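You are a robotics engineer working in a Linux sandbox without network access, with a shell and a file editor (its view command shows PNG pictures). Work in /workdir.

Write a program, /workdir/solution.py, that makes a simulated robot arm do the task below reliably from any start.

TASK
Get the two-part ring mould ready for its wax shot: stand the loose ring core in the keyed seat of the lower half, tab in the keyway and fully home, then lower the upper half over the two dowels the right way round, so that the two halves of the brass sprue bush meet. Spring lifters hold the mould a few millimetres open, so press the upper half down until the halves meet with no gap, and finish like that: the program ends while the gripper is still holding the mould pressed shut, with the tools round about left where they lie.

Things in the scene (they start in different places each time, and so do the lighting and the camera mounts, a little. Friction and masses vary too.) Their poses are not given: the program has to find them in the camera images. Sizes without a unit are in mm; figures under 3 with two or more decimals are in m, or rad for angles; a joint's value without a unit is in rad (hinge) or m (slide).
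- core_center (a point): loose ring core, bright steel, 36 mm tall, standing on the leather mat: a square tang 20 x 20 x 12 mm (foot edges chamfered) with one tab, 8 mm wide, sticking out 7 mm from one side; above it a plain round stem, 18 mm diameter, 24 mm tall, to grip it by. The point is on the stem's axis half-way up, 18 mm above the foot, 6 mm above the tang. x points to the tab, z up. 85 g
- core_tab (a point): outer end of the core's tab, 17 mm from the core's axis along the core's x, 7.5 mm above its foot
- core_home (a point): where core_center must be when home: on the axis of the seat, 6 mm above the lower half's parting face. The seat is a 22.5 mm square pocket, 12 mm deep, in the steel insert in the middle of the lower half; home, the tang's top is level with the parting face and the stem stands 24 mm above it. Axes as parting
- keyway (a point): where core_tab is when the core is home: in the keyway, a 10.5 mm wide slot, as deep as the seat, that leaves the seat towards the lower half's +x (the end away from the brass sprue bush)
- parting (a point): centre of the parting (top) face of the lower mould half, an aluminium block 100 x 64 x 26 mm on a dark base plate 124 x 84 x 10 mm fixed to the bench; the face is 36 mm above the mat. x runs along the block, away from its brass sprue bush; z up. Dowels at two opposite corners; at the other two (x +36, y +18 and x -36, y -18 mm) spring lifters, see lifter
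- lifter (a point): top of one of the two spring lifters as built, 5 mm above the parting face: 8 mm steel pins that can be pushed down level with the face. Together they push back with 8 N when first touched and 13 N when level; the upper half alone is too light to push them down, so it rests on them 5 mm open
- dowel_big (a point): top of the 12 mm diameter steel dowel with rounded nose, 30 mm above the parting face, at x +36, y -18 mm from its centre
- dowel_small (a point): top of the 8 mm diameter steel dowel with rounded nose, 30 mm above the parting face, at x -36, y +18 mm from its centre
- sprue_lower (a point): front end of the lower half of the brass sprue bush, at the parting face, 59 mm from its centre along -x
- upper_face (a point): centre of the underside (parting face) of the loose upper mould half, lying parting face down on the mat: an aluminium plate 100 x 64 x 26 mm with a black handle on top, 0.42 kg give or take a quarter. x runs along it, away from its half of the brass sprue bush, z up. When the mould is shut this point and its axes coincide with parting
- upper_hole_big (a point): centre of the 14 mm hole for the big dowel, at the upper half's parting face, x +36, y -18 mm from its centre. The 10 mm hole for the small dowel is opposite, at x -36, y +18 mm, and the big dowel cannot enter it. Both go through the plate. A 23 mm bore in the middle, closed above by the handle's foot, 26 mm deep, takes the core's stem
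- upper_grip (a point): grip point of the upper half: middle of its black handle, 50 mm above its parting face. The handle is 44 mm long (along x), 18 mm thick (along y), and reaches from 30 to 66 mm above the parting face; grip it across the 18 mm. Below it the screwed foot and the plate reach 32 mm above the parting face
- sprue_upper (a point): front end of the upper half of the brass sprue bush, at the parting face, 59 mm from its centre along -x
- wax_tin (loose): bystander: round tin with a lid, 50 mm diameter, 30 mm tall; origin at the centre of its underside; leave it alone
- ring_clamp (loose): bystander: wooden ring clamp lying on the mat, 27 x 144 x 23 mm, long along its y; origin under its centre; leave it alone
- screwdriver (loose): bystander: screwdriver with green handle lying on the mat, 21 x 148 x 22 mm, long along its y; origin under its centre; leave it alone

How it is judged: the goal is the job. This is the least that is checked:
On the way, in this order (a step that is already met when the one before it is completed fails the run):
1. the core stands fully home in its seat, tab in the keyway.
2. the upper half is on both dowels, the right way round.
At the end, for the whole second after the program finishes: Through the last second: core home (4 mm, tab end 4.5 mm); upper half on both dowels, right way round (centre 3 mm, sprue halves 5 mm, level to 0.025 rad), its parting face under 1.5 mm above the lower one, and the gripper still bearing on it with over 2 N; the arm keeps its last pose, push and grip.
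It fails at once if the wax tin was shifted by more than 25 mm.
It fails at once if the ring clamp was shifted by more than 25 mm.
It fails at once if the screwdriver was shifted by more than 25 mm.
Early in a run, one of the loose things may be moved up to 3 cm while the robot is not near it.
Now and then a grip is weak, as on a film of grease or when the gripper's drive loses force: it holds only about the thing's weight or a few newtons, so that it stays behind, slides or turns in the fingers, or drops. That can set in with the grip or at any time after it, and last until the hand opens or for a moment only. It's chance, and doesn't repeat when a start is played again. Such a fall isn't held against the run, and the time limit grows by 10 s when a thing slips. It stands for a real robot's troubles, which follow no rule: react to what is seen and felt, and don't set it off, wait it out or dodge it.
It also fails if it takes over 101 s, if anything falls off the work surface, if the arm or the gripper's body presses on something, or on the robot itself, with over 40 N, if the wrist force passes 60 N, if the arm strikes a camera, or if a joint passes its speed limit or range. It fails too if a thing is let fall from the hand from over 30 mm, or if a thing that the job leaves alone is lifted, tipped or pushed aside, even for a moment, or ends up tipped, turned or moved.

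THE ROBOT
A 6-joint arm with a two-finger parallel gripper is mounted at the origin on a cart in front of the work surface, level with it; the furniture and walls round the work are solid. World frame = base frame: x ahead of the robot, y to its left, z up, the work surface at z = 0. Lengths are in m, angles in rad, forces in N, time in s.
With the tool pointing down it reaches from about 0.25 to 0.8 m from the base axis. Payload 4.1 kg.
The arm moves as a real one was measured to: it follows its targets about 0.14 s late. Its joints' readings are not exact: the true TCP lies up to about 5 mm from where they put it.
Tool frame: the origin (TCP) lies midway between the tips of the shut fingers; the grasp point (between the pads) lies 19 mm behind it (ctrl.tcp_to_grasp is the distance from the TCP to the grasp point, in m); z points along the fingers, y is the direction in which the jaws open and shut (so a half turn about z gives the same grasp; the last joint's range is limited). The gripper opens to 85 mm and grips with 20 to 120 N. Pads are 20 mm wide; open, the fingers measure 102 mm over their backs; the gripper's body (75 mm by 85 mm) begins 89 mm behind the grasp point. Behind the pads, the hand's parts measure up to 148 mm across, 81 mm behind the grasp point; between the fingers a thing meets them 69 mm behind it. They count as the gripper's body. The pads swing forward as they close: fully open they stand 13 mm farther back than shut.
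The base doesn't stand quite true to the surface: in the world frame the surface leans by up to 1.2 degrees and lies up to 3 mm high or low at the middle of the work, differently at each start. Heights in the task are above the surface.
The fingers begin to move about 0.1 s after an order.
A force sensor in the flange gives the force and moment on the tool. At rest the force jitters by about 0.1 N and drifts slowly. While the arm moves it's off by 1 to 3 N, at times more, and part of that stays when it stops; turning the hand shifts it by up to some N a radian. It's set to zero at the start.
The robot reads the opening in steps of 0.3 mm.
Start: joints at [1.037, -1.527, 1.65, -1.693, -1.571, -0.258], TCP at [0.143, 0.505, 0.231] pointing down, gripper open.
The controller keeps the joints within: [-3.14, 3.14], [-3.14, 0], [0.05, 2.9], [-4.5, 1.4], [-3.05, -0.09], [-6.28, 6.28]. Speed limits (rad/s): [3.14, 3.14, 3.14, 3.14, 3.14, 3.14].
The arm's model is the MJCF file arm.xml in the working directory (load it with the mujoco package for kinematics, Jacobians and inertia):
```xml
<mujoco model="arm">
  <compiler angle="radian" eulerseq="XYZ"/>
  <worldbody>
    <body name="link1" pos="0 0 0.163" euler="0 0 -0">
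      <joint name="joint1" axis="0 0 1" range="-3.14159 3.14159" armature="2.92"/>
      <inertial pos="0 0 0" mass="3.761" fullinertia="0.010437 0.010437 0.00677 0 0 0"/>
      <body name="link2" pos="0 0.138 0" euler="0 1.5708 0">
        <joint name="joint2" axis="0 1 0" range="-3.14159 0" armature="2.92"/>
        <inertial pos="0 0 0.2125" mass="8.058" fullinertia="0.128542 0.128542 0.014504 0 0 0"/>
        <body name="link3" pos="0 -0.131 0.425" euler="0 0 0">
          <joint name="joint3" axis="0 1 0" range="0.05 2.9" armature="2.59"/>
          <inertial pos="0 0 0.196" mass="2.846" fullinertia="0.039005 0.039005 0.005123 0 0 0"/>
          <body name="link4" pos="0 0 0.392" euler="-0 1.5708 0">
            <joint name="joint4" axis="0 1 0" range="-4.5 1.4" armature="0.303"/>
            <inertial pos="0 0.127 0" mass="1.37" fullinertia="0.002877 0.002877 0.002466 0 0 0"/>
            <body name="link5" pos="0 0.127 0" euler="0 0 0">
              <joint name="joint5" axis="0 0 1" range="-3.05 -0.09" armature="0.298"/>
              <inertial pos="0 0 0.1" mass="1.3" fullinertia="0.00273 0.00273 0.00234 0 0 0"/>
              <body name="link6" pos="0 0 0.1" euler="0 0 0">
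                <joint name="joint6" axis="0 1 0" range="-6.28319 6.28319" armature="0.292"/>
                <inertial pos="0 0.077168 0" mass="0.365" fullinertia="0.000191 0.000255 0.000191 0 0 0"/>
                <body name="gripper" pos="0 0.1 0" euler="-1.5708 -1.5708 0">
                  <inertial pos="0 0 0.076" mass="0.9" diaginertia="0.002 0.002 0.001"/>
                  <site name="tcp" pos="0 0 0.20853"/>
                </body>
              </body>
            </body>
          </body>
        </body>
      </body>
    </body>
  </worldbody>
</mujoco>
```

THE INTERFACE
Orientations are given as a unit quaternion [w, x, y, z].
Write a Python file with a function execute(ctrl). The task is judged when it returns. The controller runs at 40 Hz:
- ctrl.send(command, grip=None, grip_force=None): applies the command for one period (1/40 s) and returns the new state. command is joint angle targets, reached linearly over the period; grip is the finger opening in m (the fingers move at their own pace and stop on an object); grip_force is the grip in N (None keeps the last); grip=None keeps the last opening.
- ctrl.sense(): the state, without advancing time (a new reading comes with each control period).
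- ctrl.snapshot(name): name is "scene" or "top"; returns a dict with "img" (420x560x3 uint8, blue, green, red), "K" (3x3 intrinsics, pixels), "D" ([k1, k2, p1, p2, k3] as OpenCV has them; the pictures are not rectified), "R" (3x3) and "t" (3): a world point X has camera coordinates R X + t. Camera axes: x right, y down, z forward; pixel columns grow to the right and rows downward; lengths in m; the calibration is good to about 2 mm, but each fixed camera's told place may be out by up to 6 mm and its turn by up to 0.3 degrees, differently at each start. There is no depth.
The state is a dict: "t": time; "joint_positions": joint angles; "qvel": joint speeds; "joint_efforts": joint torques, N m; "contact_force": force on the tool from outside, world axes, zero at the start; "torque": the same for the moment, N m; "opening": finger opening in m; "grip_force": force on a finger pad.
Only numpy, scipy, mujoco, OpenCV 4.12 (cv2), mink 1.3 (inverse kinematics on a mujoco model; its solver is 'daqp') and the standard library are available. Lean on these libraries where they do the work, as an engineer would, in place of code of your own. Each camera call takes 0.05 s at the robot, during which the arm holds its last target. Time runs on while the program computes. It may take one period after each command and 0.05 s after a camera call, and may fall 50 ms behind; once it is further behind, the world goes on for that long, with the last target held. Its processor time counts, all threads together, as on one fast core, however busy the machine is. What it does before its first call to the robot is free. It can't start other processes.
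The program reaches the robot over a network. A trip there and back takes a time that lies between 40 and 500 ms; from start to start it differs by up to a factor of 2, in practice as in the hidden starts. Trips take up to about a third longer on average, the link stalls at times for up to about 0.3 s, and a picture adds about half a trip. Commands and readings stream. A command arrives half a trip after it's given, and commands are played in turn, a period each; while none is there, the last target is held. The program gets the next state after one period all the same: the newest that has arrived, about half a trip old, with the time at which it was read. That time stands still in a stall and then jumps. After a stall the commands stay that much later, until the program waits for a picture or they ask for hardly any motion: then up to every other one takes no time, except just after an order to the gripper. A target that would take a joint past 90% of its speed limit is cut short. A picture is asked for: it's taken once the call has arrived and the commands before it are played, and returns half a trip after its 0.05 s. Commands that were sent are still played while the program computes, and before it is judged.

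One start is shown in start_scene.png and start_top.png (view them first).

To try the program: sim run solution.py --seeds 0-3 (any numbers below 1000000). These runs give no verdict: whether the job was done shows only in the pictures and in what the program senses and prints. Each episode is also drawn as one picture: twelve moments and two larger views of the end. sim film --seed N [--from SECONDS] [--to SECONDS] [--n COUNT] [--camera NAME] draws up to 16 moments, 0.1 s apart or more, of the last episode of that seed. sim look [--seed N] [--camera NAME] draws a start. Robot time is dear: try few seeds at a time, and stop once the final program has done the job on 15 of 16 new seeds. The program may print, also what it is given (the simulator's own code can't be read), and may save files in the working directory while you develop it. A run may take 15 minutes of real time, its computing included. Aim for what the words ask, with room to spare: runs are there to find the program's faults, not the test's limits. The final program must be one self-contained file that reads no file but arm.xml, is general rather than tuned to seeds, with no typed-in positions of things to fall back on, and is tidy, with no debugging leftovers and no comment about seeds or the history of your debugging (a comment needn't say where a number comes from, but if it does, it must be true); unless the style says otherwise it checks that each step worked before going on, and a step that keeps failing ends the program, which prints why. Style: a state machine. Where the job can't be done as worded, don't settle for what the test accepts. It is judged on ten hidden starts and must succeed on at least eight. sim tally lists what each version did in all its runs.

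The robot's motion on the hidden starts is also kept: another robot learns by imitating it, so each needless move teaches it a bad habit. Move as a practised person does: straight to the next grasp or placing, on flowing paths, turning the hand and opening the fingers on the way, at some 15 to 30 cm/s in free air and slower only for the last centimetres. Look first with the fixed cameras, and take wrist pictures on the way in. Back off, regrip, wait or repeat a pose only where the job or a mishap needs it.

View /workdir/start_scene.png

View /workdir/start_top.png

```bash
cd /workdir; ls -la; sim --help; sim run --help; sim look --help; nproc; python -V
```

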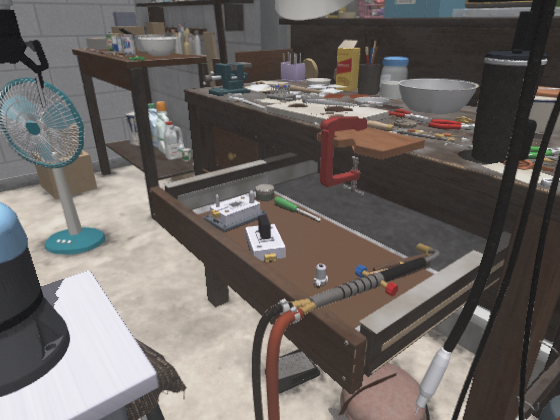

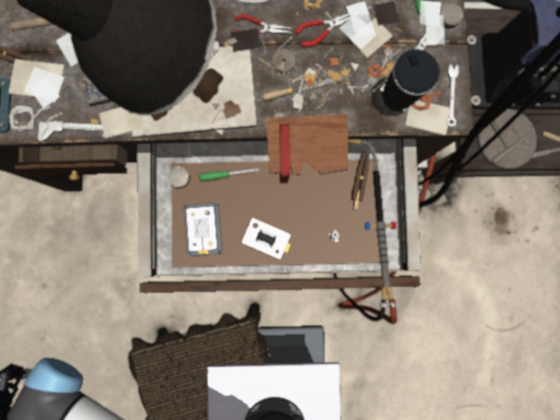

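```text
total 672
drwxr-xr-x  3 agent agent   4096 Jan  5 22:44 .
drwxr-xr-x 23 root  root    4096 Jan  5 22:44 ..
-rw-r--r--  1 agent agent   1909 Jan  1  1970 arm.xml
drwxr-xr-x  2 agent agent   4096 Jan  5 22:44 pics
-rw-r--r--  1 agent agent 352119 Jan  1  1970 start_scene.png
-rw-r--r--  1 agent agent 316209 Jan  1  1970 start_top.png
usage: sim [-h] {run,look,film,tally} ...

positional arguments:
  {run,look,film,tally}

options:
  -h, --help            show this help message and exit
usage: sim run [-h] [--seeds SEEDS] [--film] program

positional arguments:
  program

options:
  -h, --help     show this help message and exit
  --seeds SEEDS
  --film
usage: sim look [-h] [--seed SEED] [--camera CAMERA]

options:
  -h, --help       show this help message and exit
  --seed SEED
  --camera CAMERA
4
Python 3.13.15
```

```bash
cd /workdir; mkdir -p data; cat > grab.py <<'E'
import numpy as np, pickle, time, os
def execute(ctrl):
    s=ctrl.sense(); print(s, ctrl.tcp_to_grasp, [a for a in dir(ctrl) if not a.startswith('_')])
    d={}
    for n in ('top','scene'):
        d[n]=ctrl.snapshot(n); print(ctrl.sense()['t'])
    for n in ('top','scene'):
        d[n+'2']=ctrl.snapshot(n)
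    for n in ('top','scene'):
        c=d[n]; print(n,c['K'],c['D'],c['R'],-np.array(c['R']).T@c['t'])
    k=len(os.listdir('data'))
    pickle.dump(d,open('data/g_%d.pkl'%time.time_ns(),'wb'))
E
sim run grab.py --seeds 0-1; ls data pics; sim look --seed 2; sim film --help
```

```text
seed 0: ran (2.35 s)
  peaks (forces smoothed over 0.04 s; joint_speed as a share of its limit): {'wrist_N': 0.02, 'joint_speed': 0.0}
  printed:
    {'t': 0.0, 'joint_positions': array([ 1.036884, -1.527108,  1.64964 , -1.693188, -1.5708  , -0.258156]), 'qvel': array([ 0.00086106, -0.00048701, -0.00199597, -0.00083097, -0.00159002,
           -0.00012199]), 'joint_efforts': array([ 5.59820876e-03, -2.52196029e+01, -2.29345332e+01, -2.52724591e+00,
           -2.12908166e-02,  7.30202180e-03]), 'contact_force': array([0., 0., 0.]), 'torque': array([-3.85822210e-05, -5.42864176e-04,  3.28384186e-04]), 'grip_force': 0.0, 'opening': 0.085462} 0.0188 ['IKError', 'send', 'sense', 'snapshot', 'tcp_to_grasp']
    0.1917
    0.4667
    top [[579.2269296    0.         277.64965402]
     [  0.         579.2269296  214.06875378]
     [  0.           0.           1.        ]] [-0.11753721  0.          0.          0.          0.        ] [[ 0.00267189 -0.99995231 -0.00939308]
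     [-0.99631589 -0.00185678 -0.08573909]
     [ 0.08571757  0.00958756 -0.99627334]] [0.41039455 0.00210163 1.38521091]
    scene [[405.85324901   0.         282.37446166]
     [  0.         405.85324901 207.92583523]
     [  0.           0.           1.        ]] [0.01988286 0.         0.         0.         0.        ] [[ 0.7926352  -0.60858266 -0.03683189]
     [-0.28649356 -0.31845012 -0.90360996]
     [ 0.53819223  0.72678516 -0.42676978]] [ 0.04804965 -0.62316711  0.43147548]
seed 1: ran (2.55 s)
  peaks (forces smoothed over 0.04 s; joint_speed as a share of its limit): {'wrist_N': 0.04, 'joint_speed': 0.0}
  printed:
    {'t': 0.0, 'joint_positions': array([ 1.036908, -1.527084,  1.649604, -1.693212, -1.570788, -0.258084]), 'qvel': array([-0.00010715,  0.00053643, -0.00114763, -0.00028323,  0.0023695 ,
            0.00140468]), 'joint_efforts': array([-4.86458505e-01, -2.44722327e+01, -2.30014193e+01, -2.55601650e+00,
           -1.41064894e-02,  1.70673213e-02]), 'contact_force': array([0., 0., 0.]), 'torque': array([0.0062921 , 0.00419449, 0.00237093]), 'grip_force': 0.0, 'opening': 0.085462} 0.0188 ['IKError', 'send', 'sense', 'snapshot', 'tcp_to_grasp']
    0.2083
    0.55
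    top [[579.2269296    0.         277.64965402]
     [  0.         579.2269296  214.06875378]
     [  0.           0.           1.        ]] [-0.11753721  0.          0.          0.          0.        ] [[-0.01918155 -0.99979258  0.00684547]
     [-0.99880412  0.01885373 -0.04510952]
     [ 0.0449711  -0.00770255 -0.99895859]] [0.4325211  0.00834034 1.3792776 ]
    scene [[405.85324901   0.         282.37446166]
     [  0.         405.85324901 207.92583523]
     [  0.           0.           1.        ]] [0.01988286 0.         0.         0.         0.        ] [[ 0.79142682 -0.61106376 -0.01564195]
     [-0.28307956 -0.34371385 -0.89539195]
     [ 0.54176522  0.71306512 -0.44500402]] [ 0.07139378 -0.5994581   0.44609901]
2 run
data:
g_1799213816552600981.pkl
g_1799213816604710749.pkl

pics:
picture: /workdir/pics/look_1.png
usage: sim film [-h] [--seed SEED] [--from START] [--to STOP] [--n N]
                [--camera CAMERA]

options:
  -h, --help       show this help message and exit
  --seed SEED
  --from START
  --to STOP
  --n N
  --camera CAMERA
```

```bash
cd /workdir; ls -R pics data; cat > v.py <<'E'
import pickle,glob,cv2,numpy as np
for i,f in enumerate(sorted(glob.glob('data/g_*'))):
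    d=pickle.load(open(f,'rb'))
    print(f,-d['top']['R'].T@d['top']['t'], [np.std(d[n]['img'].astype(float)-d[n+'2']['img']) for n in('top','scene')])
    a=cv2.resize(d['top']['img'][120:300,140:420],None,fx=5,fy=5,interpolation=cv2.INTER_CUBIC)
    b=cv2.resize(d['scene']['img'][150:330,160:440],None,fx=5,fy=5,interpolation=cv2.INTER_CUBIC)
    cv2.imwrite(f'pics/z{i}t.png',a);cv2.imwrite(f'pics/z{i}s.png',b)
E
python v.py; python -c "import cv2;print(cv2.imread('pics/look_1.png').shape)"
```

View /workdir/pics/look_1.png

View /workdir/pics/z0t.png

View /workdir/pics/z0s.png

```text
data:
g_1799213816552600981.pkl
g_1799213816604710749.pkl

pics:
look_1.png
data/g_1799213816552600981.pkl [0.41039455 0.00210163 1.38521091] [np.float64(1.2116023366261799), np.float64(1.213705413459442)]
data/g_1799213816604710749.pkl [0.4325211  0.00834034 1.3792776 ] [np.float64(1.2709950848989666), np.float64(1.3451322120415217)]
(420, 560, 3)
```

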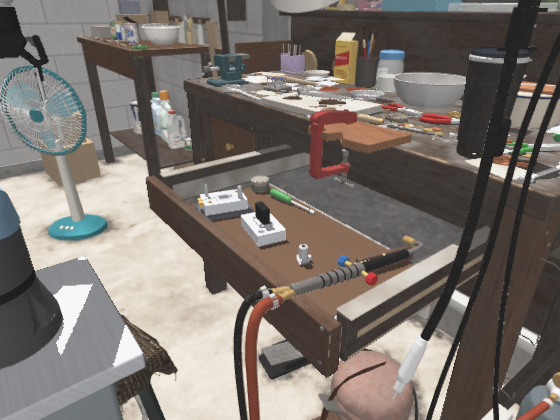

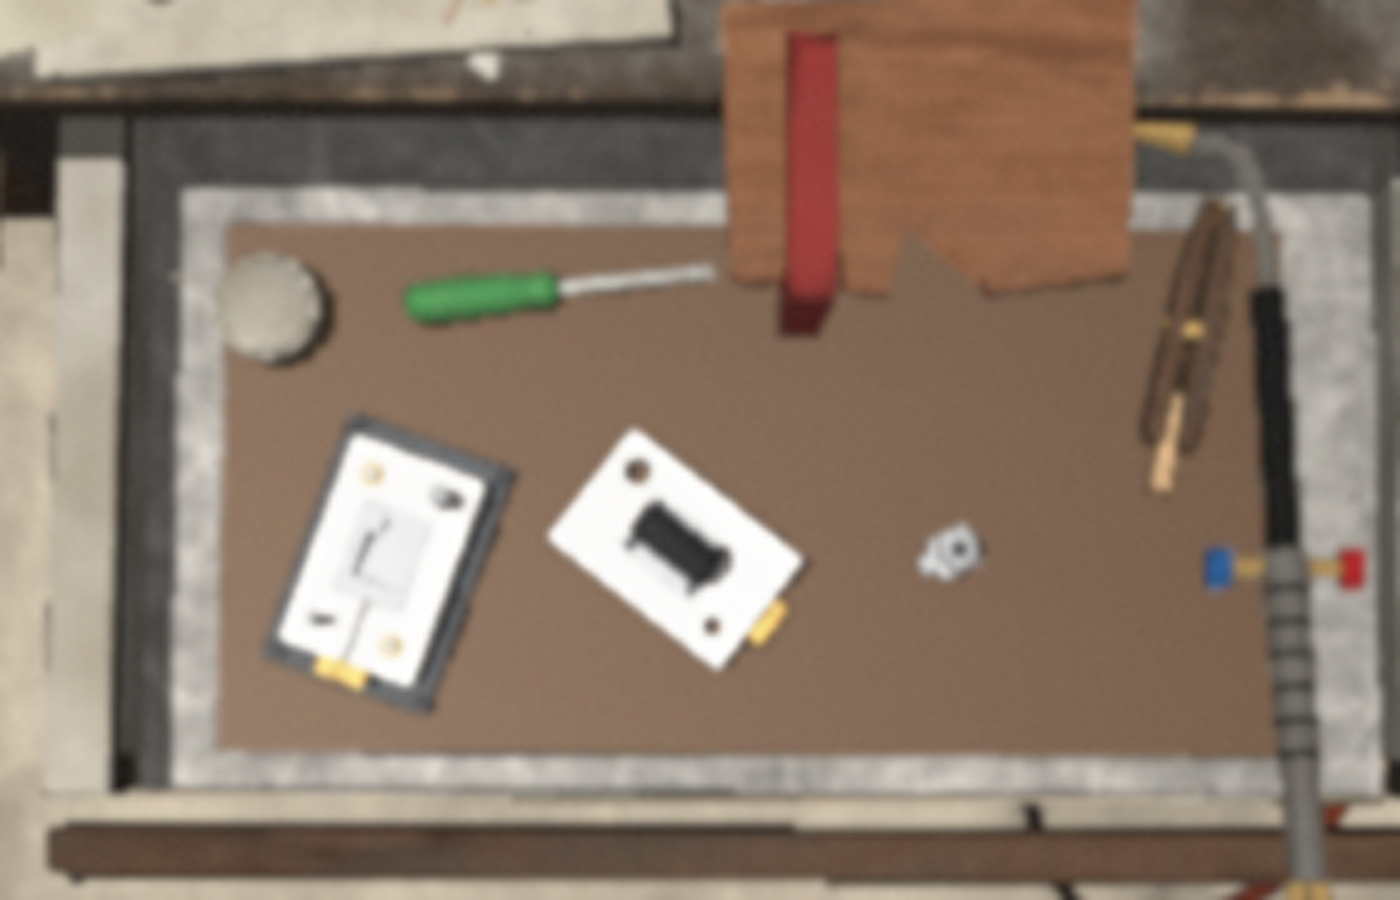

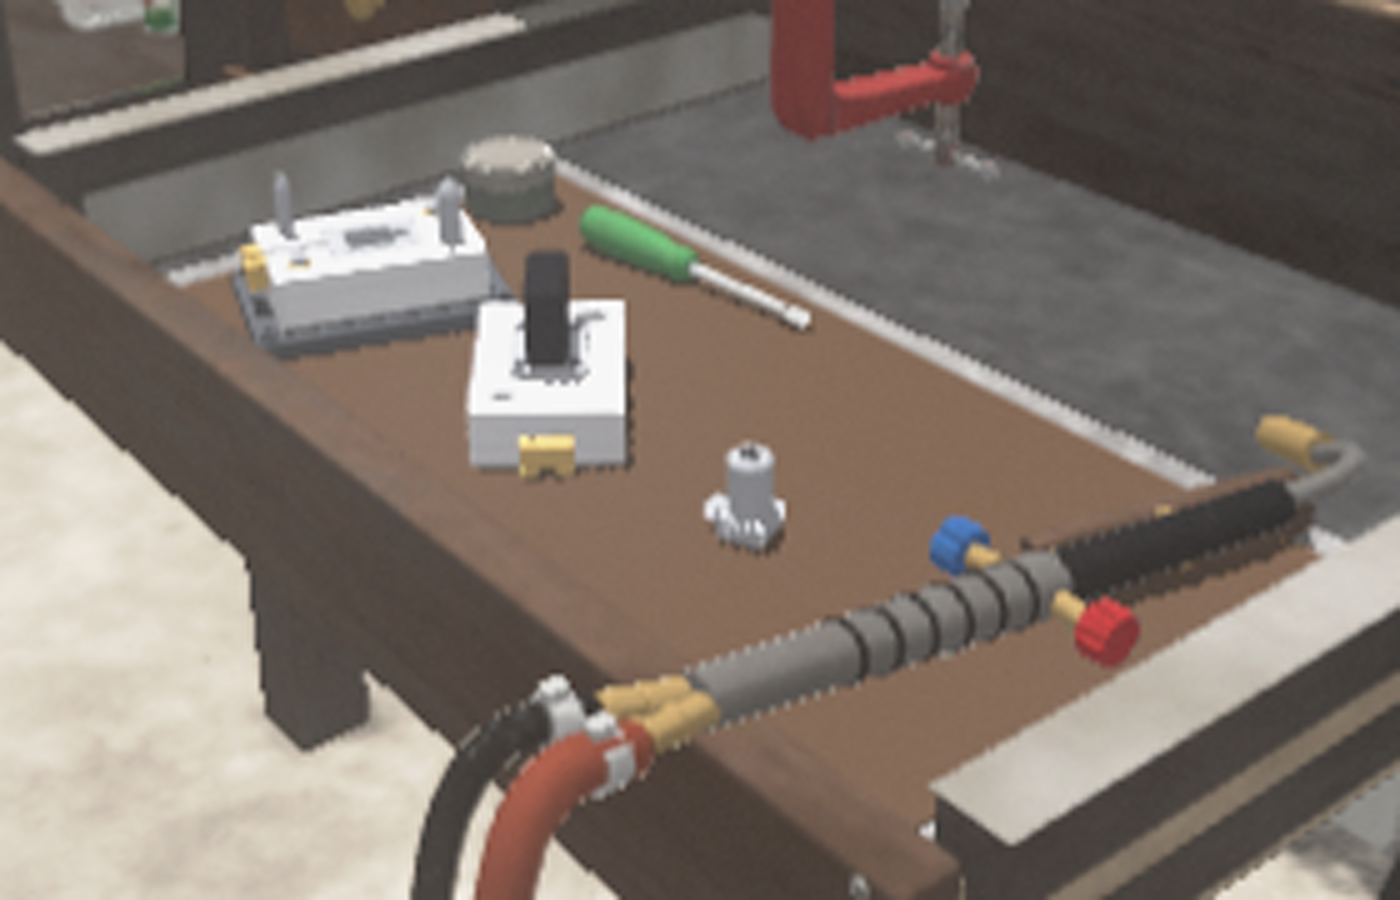

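```bash
cd /workdir; mkdir -p looks; for s in $(seq 0 39); do for c in top scene; do p=$(sim look --seed $s --camera $c | awk '{print $2}'); mv $p looks/${c}_$s.png; done; done; python -c "
import cv2,numpy as np
for c,(a,b,e,f) in dict(top=(125,295,140,420),scene=(160,330,150,430)).items():
    ims=[cv2.resize(cv2.imread(f'looks/{c}_{s}.png')[a:b,e:f],None,fx=1.7,fy=1.7,interpolation=cv2.INTER_CUBIC) for s in range(20)]
    cv2.imwrite(f'pics/m_{c}.png',np.vstack([np.hstack(ims[i*4:i*4+4]) for i in range(5)]))
"
```

View /workdir/pics/m_top.png

View /workdir/pics/m_scene.png

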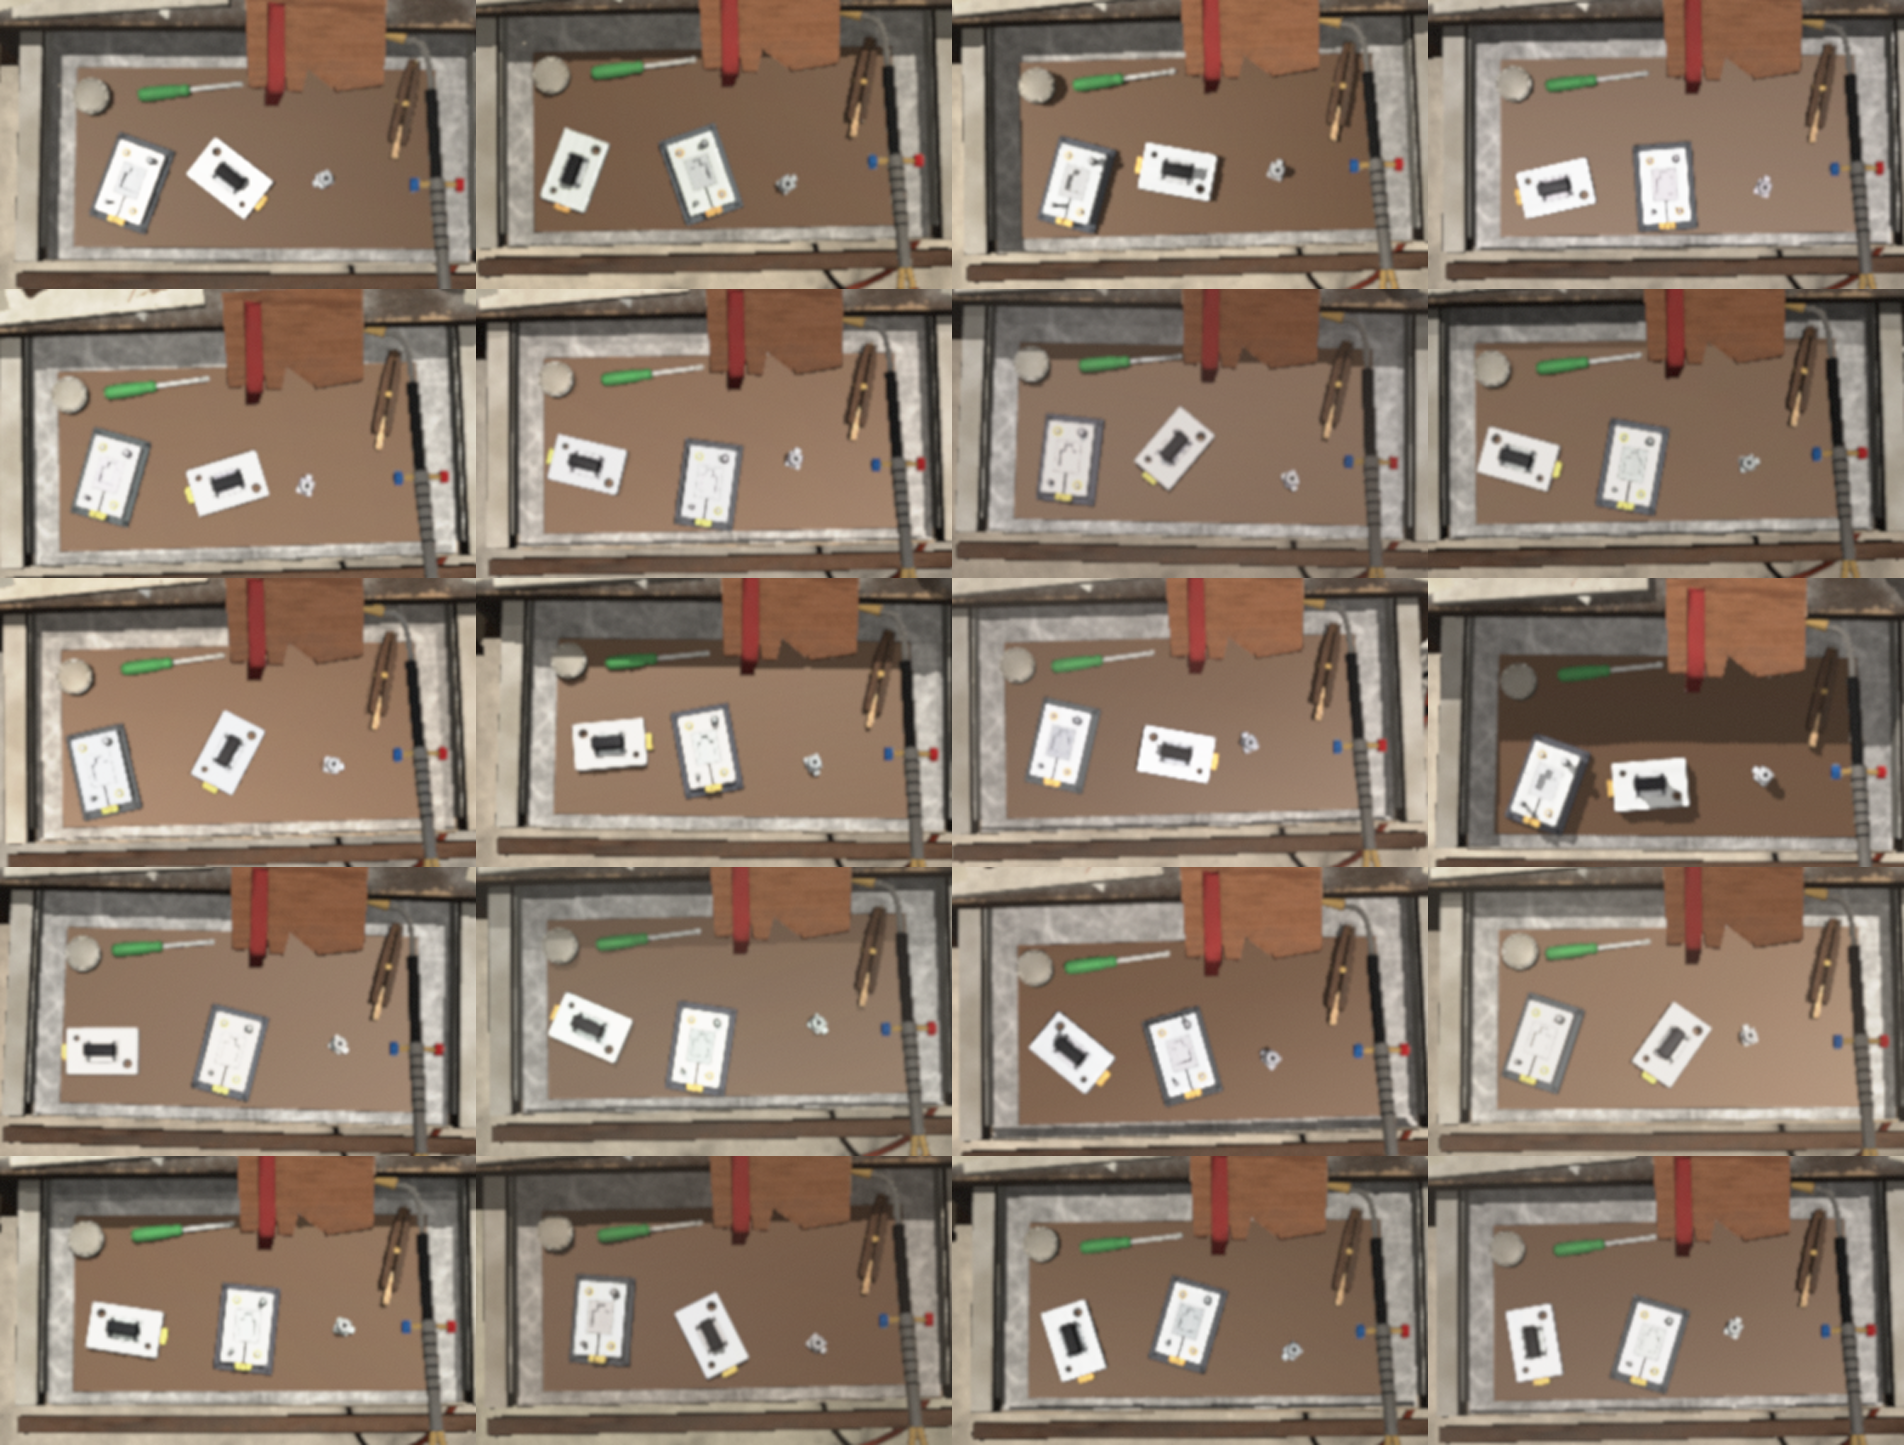

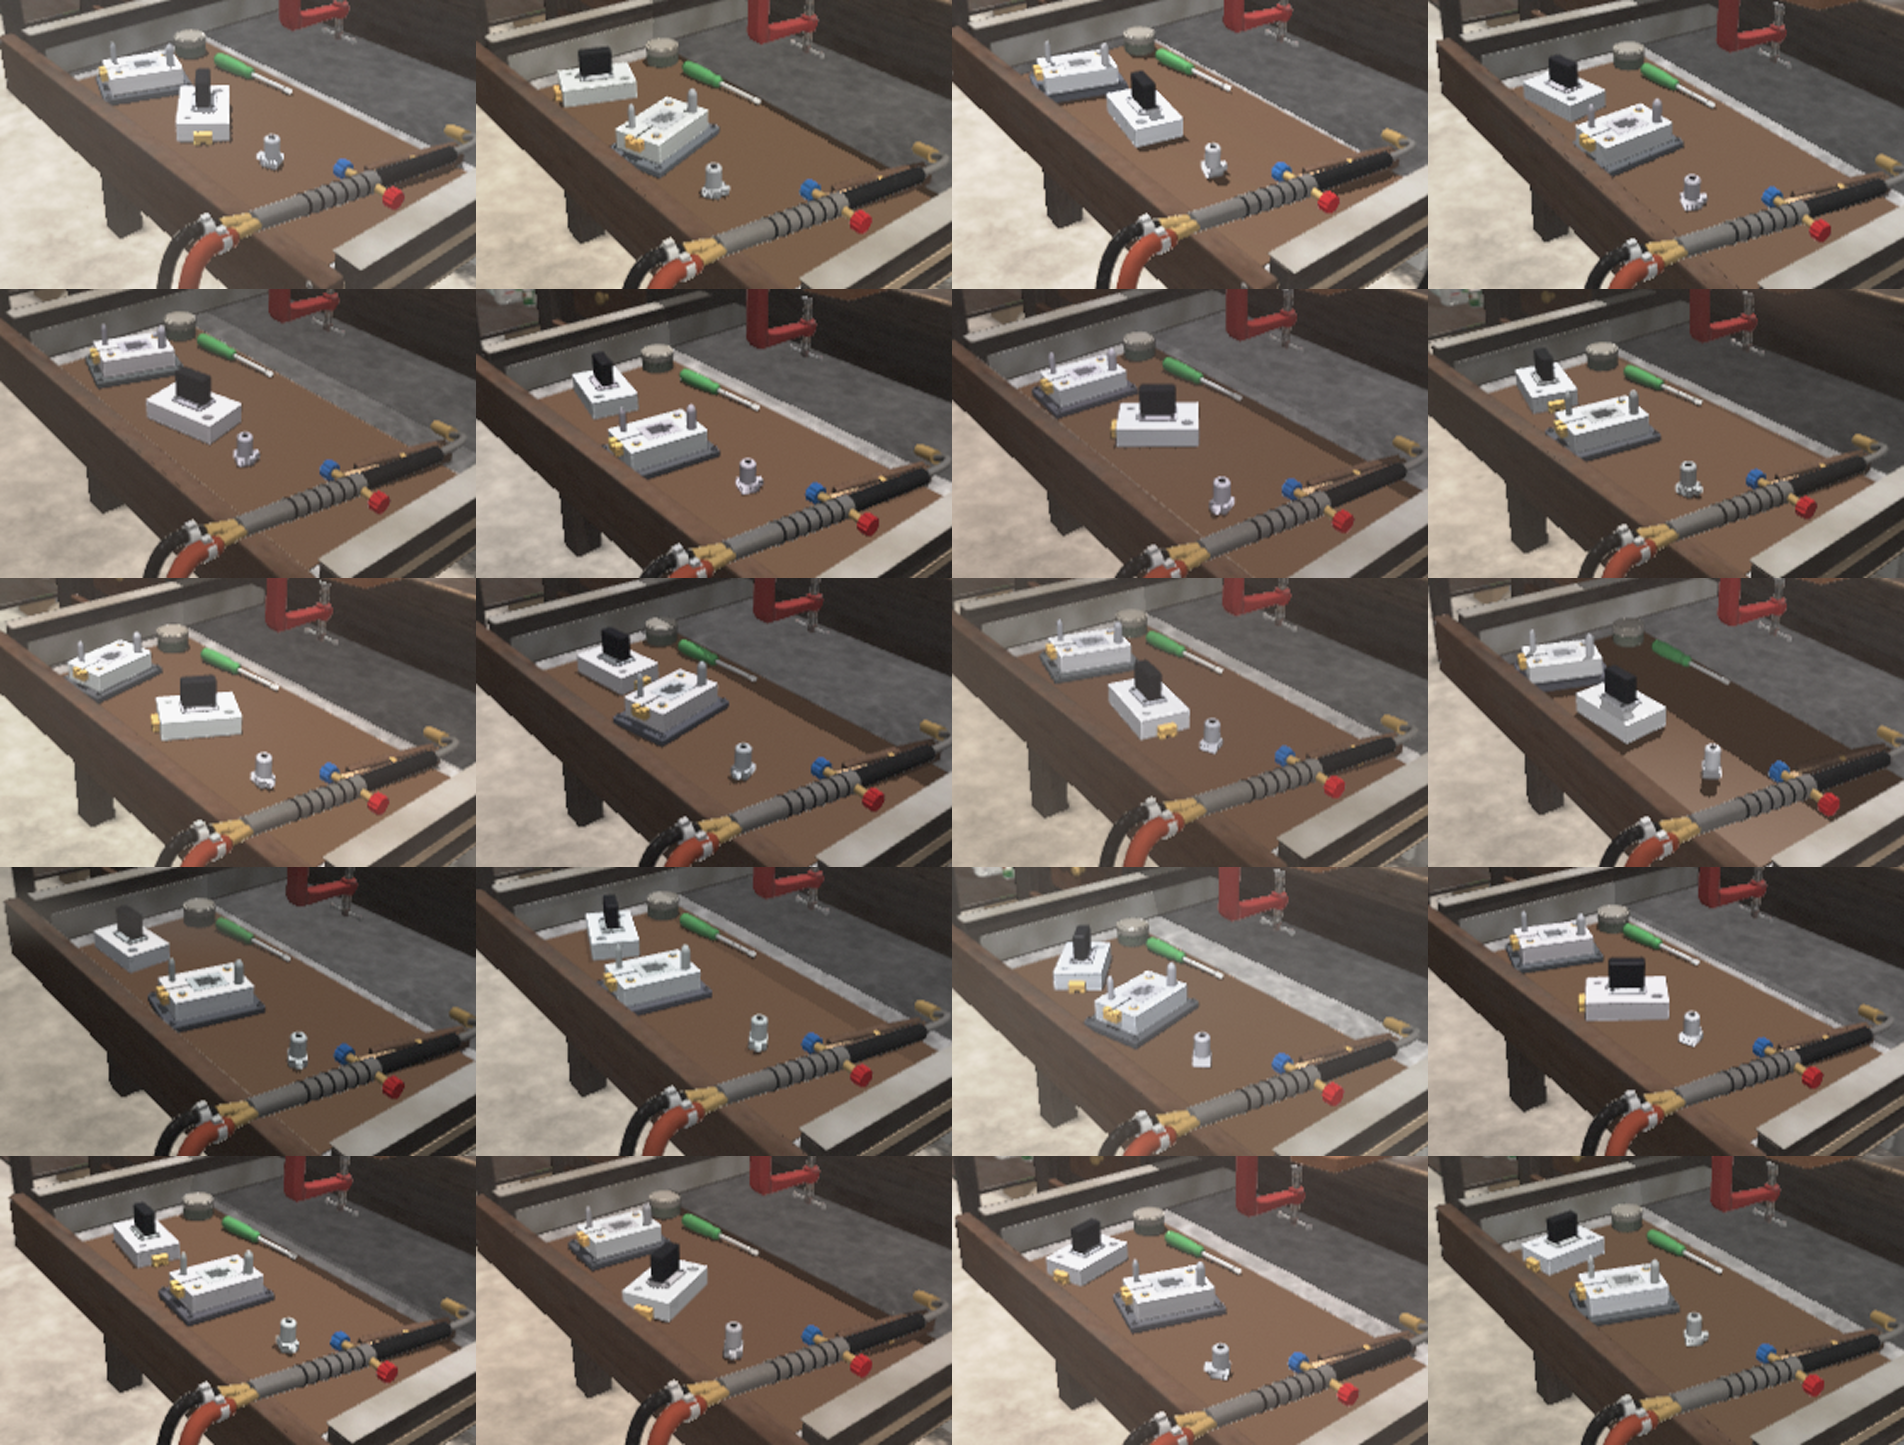

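```bash
cd /workdir; cat > tri.py <<'E'
import pickle,glob,cv2,numpy as np
d=pickle.load(open(sorted(glob.glob('data/g_*'))[0],'rb'))
def ray(c,uv):
    n=cv2.undistortPoints(np.array([[uv]],float),c['K'],c['D'])[0,0]; v=c['R'].T@np.r_[n,1]; return -c['R'].T@c['t'],v/np.linalg.norm(v)
T=lambda x,y:ray(d['top'],((x+.5)/5-.5+140,(y+.5)/5-.5+120)); S=lambda x,y:ray(d['scene'],((x+.5)/5-.5+160,(y+.5)/5-.5+150))
def tri(a,b):
    s=np.linalg.lstsq(np.c_[a[1],-b[1]],b[0]-a[0],rcond=None)[0];p=a[0]+s[0]*a[1];q=b[0]+s[1]*b[1];return np.round((p+q)/2,4),np.linalg.norm(p-q).round(4)
for n,a,b in [('core top',(960,548),(750,453)),('clamp low',(800,333),(800,130)),('red knob',(1352,568),(1107,632)),('blue',(1218,568),(958,545)),('tin',(270,308),(508,155)),('upper c',(803,560),(627,415)),('upper c',(718,670),(470,413)),('left rail front',(85,790),(25,145)),('torch brass',(1305,890),(660,705))]: print(n,tri(T(*a),S(*b)))
print('pin corner',tri(T(1128,278),ray(d['scene'],(385,150))))
print('clamp top',tri(T(812,295),ray(d['scene'],(325,120))))
ims=[]
for s in range(16):
    row=[]
    for c,(a,b,e,f) in dict(top=(200,255,305,355),scene=(245,295,280,335)).items():
        im=cv2.imread(f'looks/{c}_{s}.png'); g=cv2.GaussianBlur(im[:,:,0].astype(float)-.6*im[:,:,2],(0,0),3)[a:b,e:f]; y,x=np.unravel_index(g.argmax(),g.shape); y+=a;x+=e
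        row.append(cv2.resize(im[y-16:y+16,x-14:x+14],None,fx=8,fy=8,interpolation=cv2.INTER_NEAREST))
    ims.append(np.hstack(row))
cv2.imwrite('pics/cores.png',np.vstack([np.hstack(ims[i*4:i*4+4]) for i in range(4)]))
E
python tri.py
```

View /workdir/pics/cores.png

```text
core top (array([ 0.4904, -0.11  ,  0.0421]), np.float64(0.0012))
clamp low (array([ 0.5811, -0.0348,  0.1292]), np.float64(0.0036))
red knob (array([ 0.4808, -0.2898,  0.0593]), np.float64(0.0001))
blue (array([ 0.4805, -0.2271,  0.0612]), np.float64(0.0007))
tin (array([0.6025, 0.2133, 0.0409]), np.float64(0.0016))
upper c (array([ 0.4858, -0.0377,  0.0304]), np.float64(0.0002))
upper c (array([0.4346, 0.0018, 0.0336]), np.float64(0.0007))
left rail front (array([0.3753, 0.2879, 0.0855]), np.float64(0.0063))
torch brass (array([ 0.3323, -0.2589,  0.0861]), np.float64(0.007))
pin corner (array([ 0.5988, -0.1736,  0.2096]), np.float64(0.0198))
clamp top (array([ 0.5843, -0.0394,  0.2445]), np.float64(0.0129))
```

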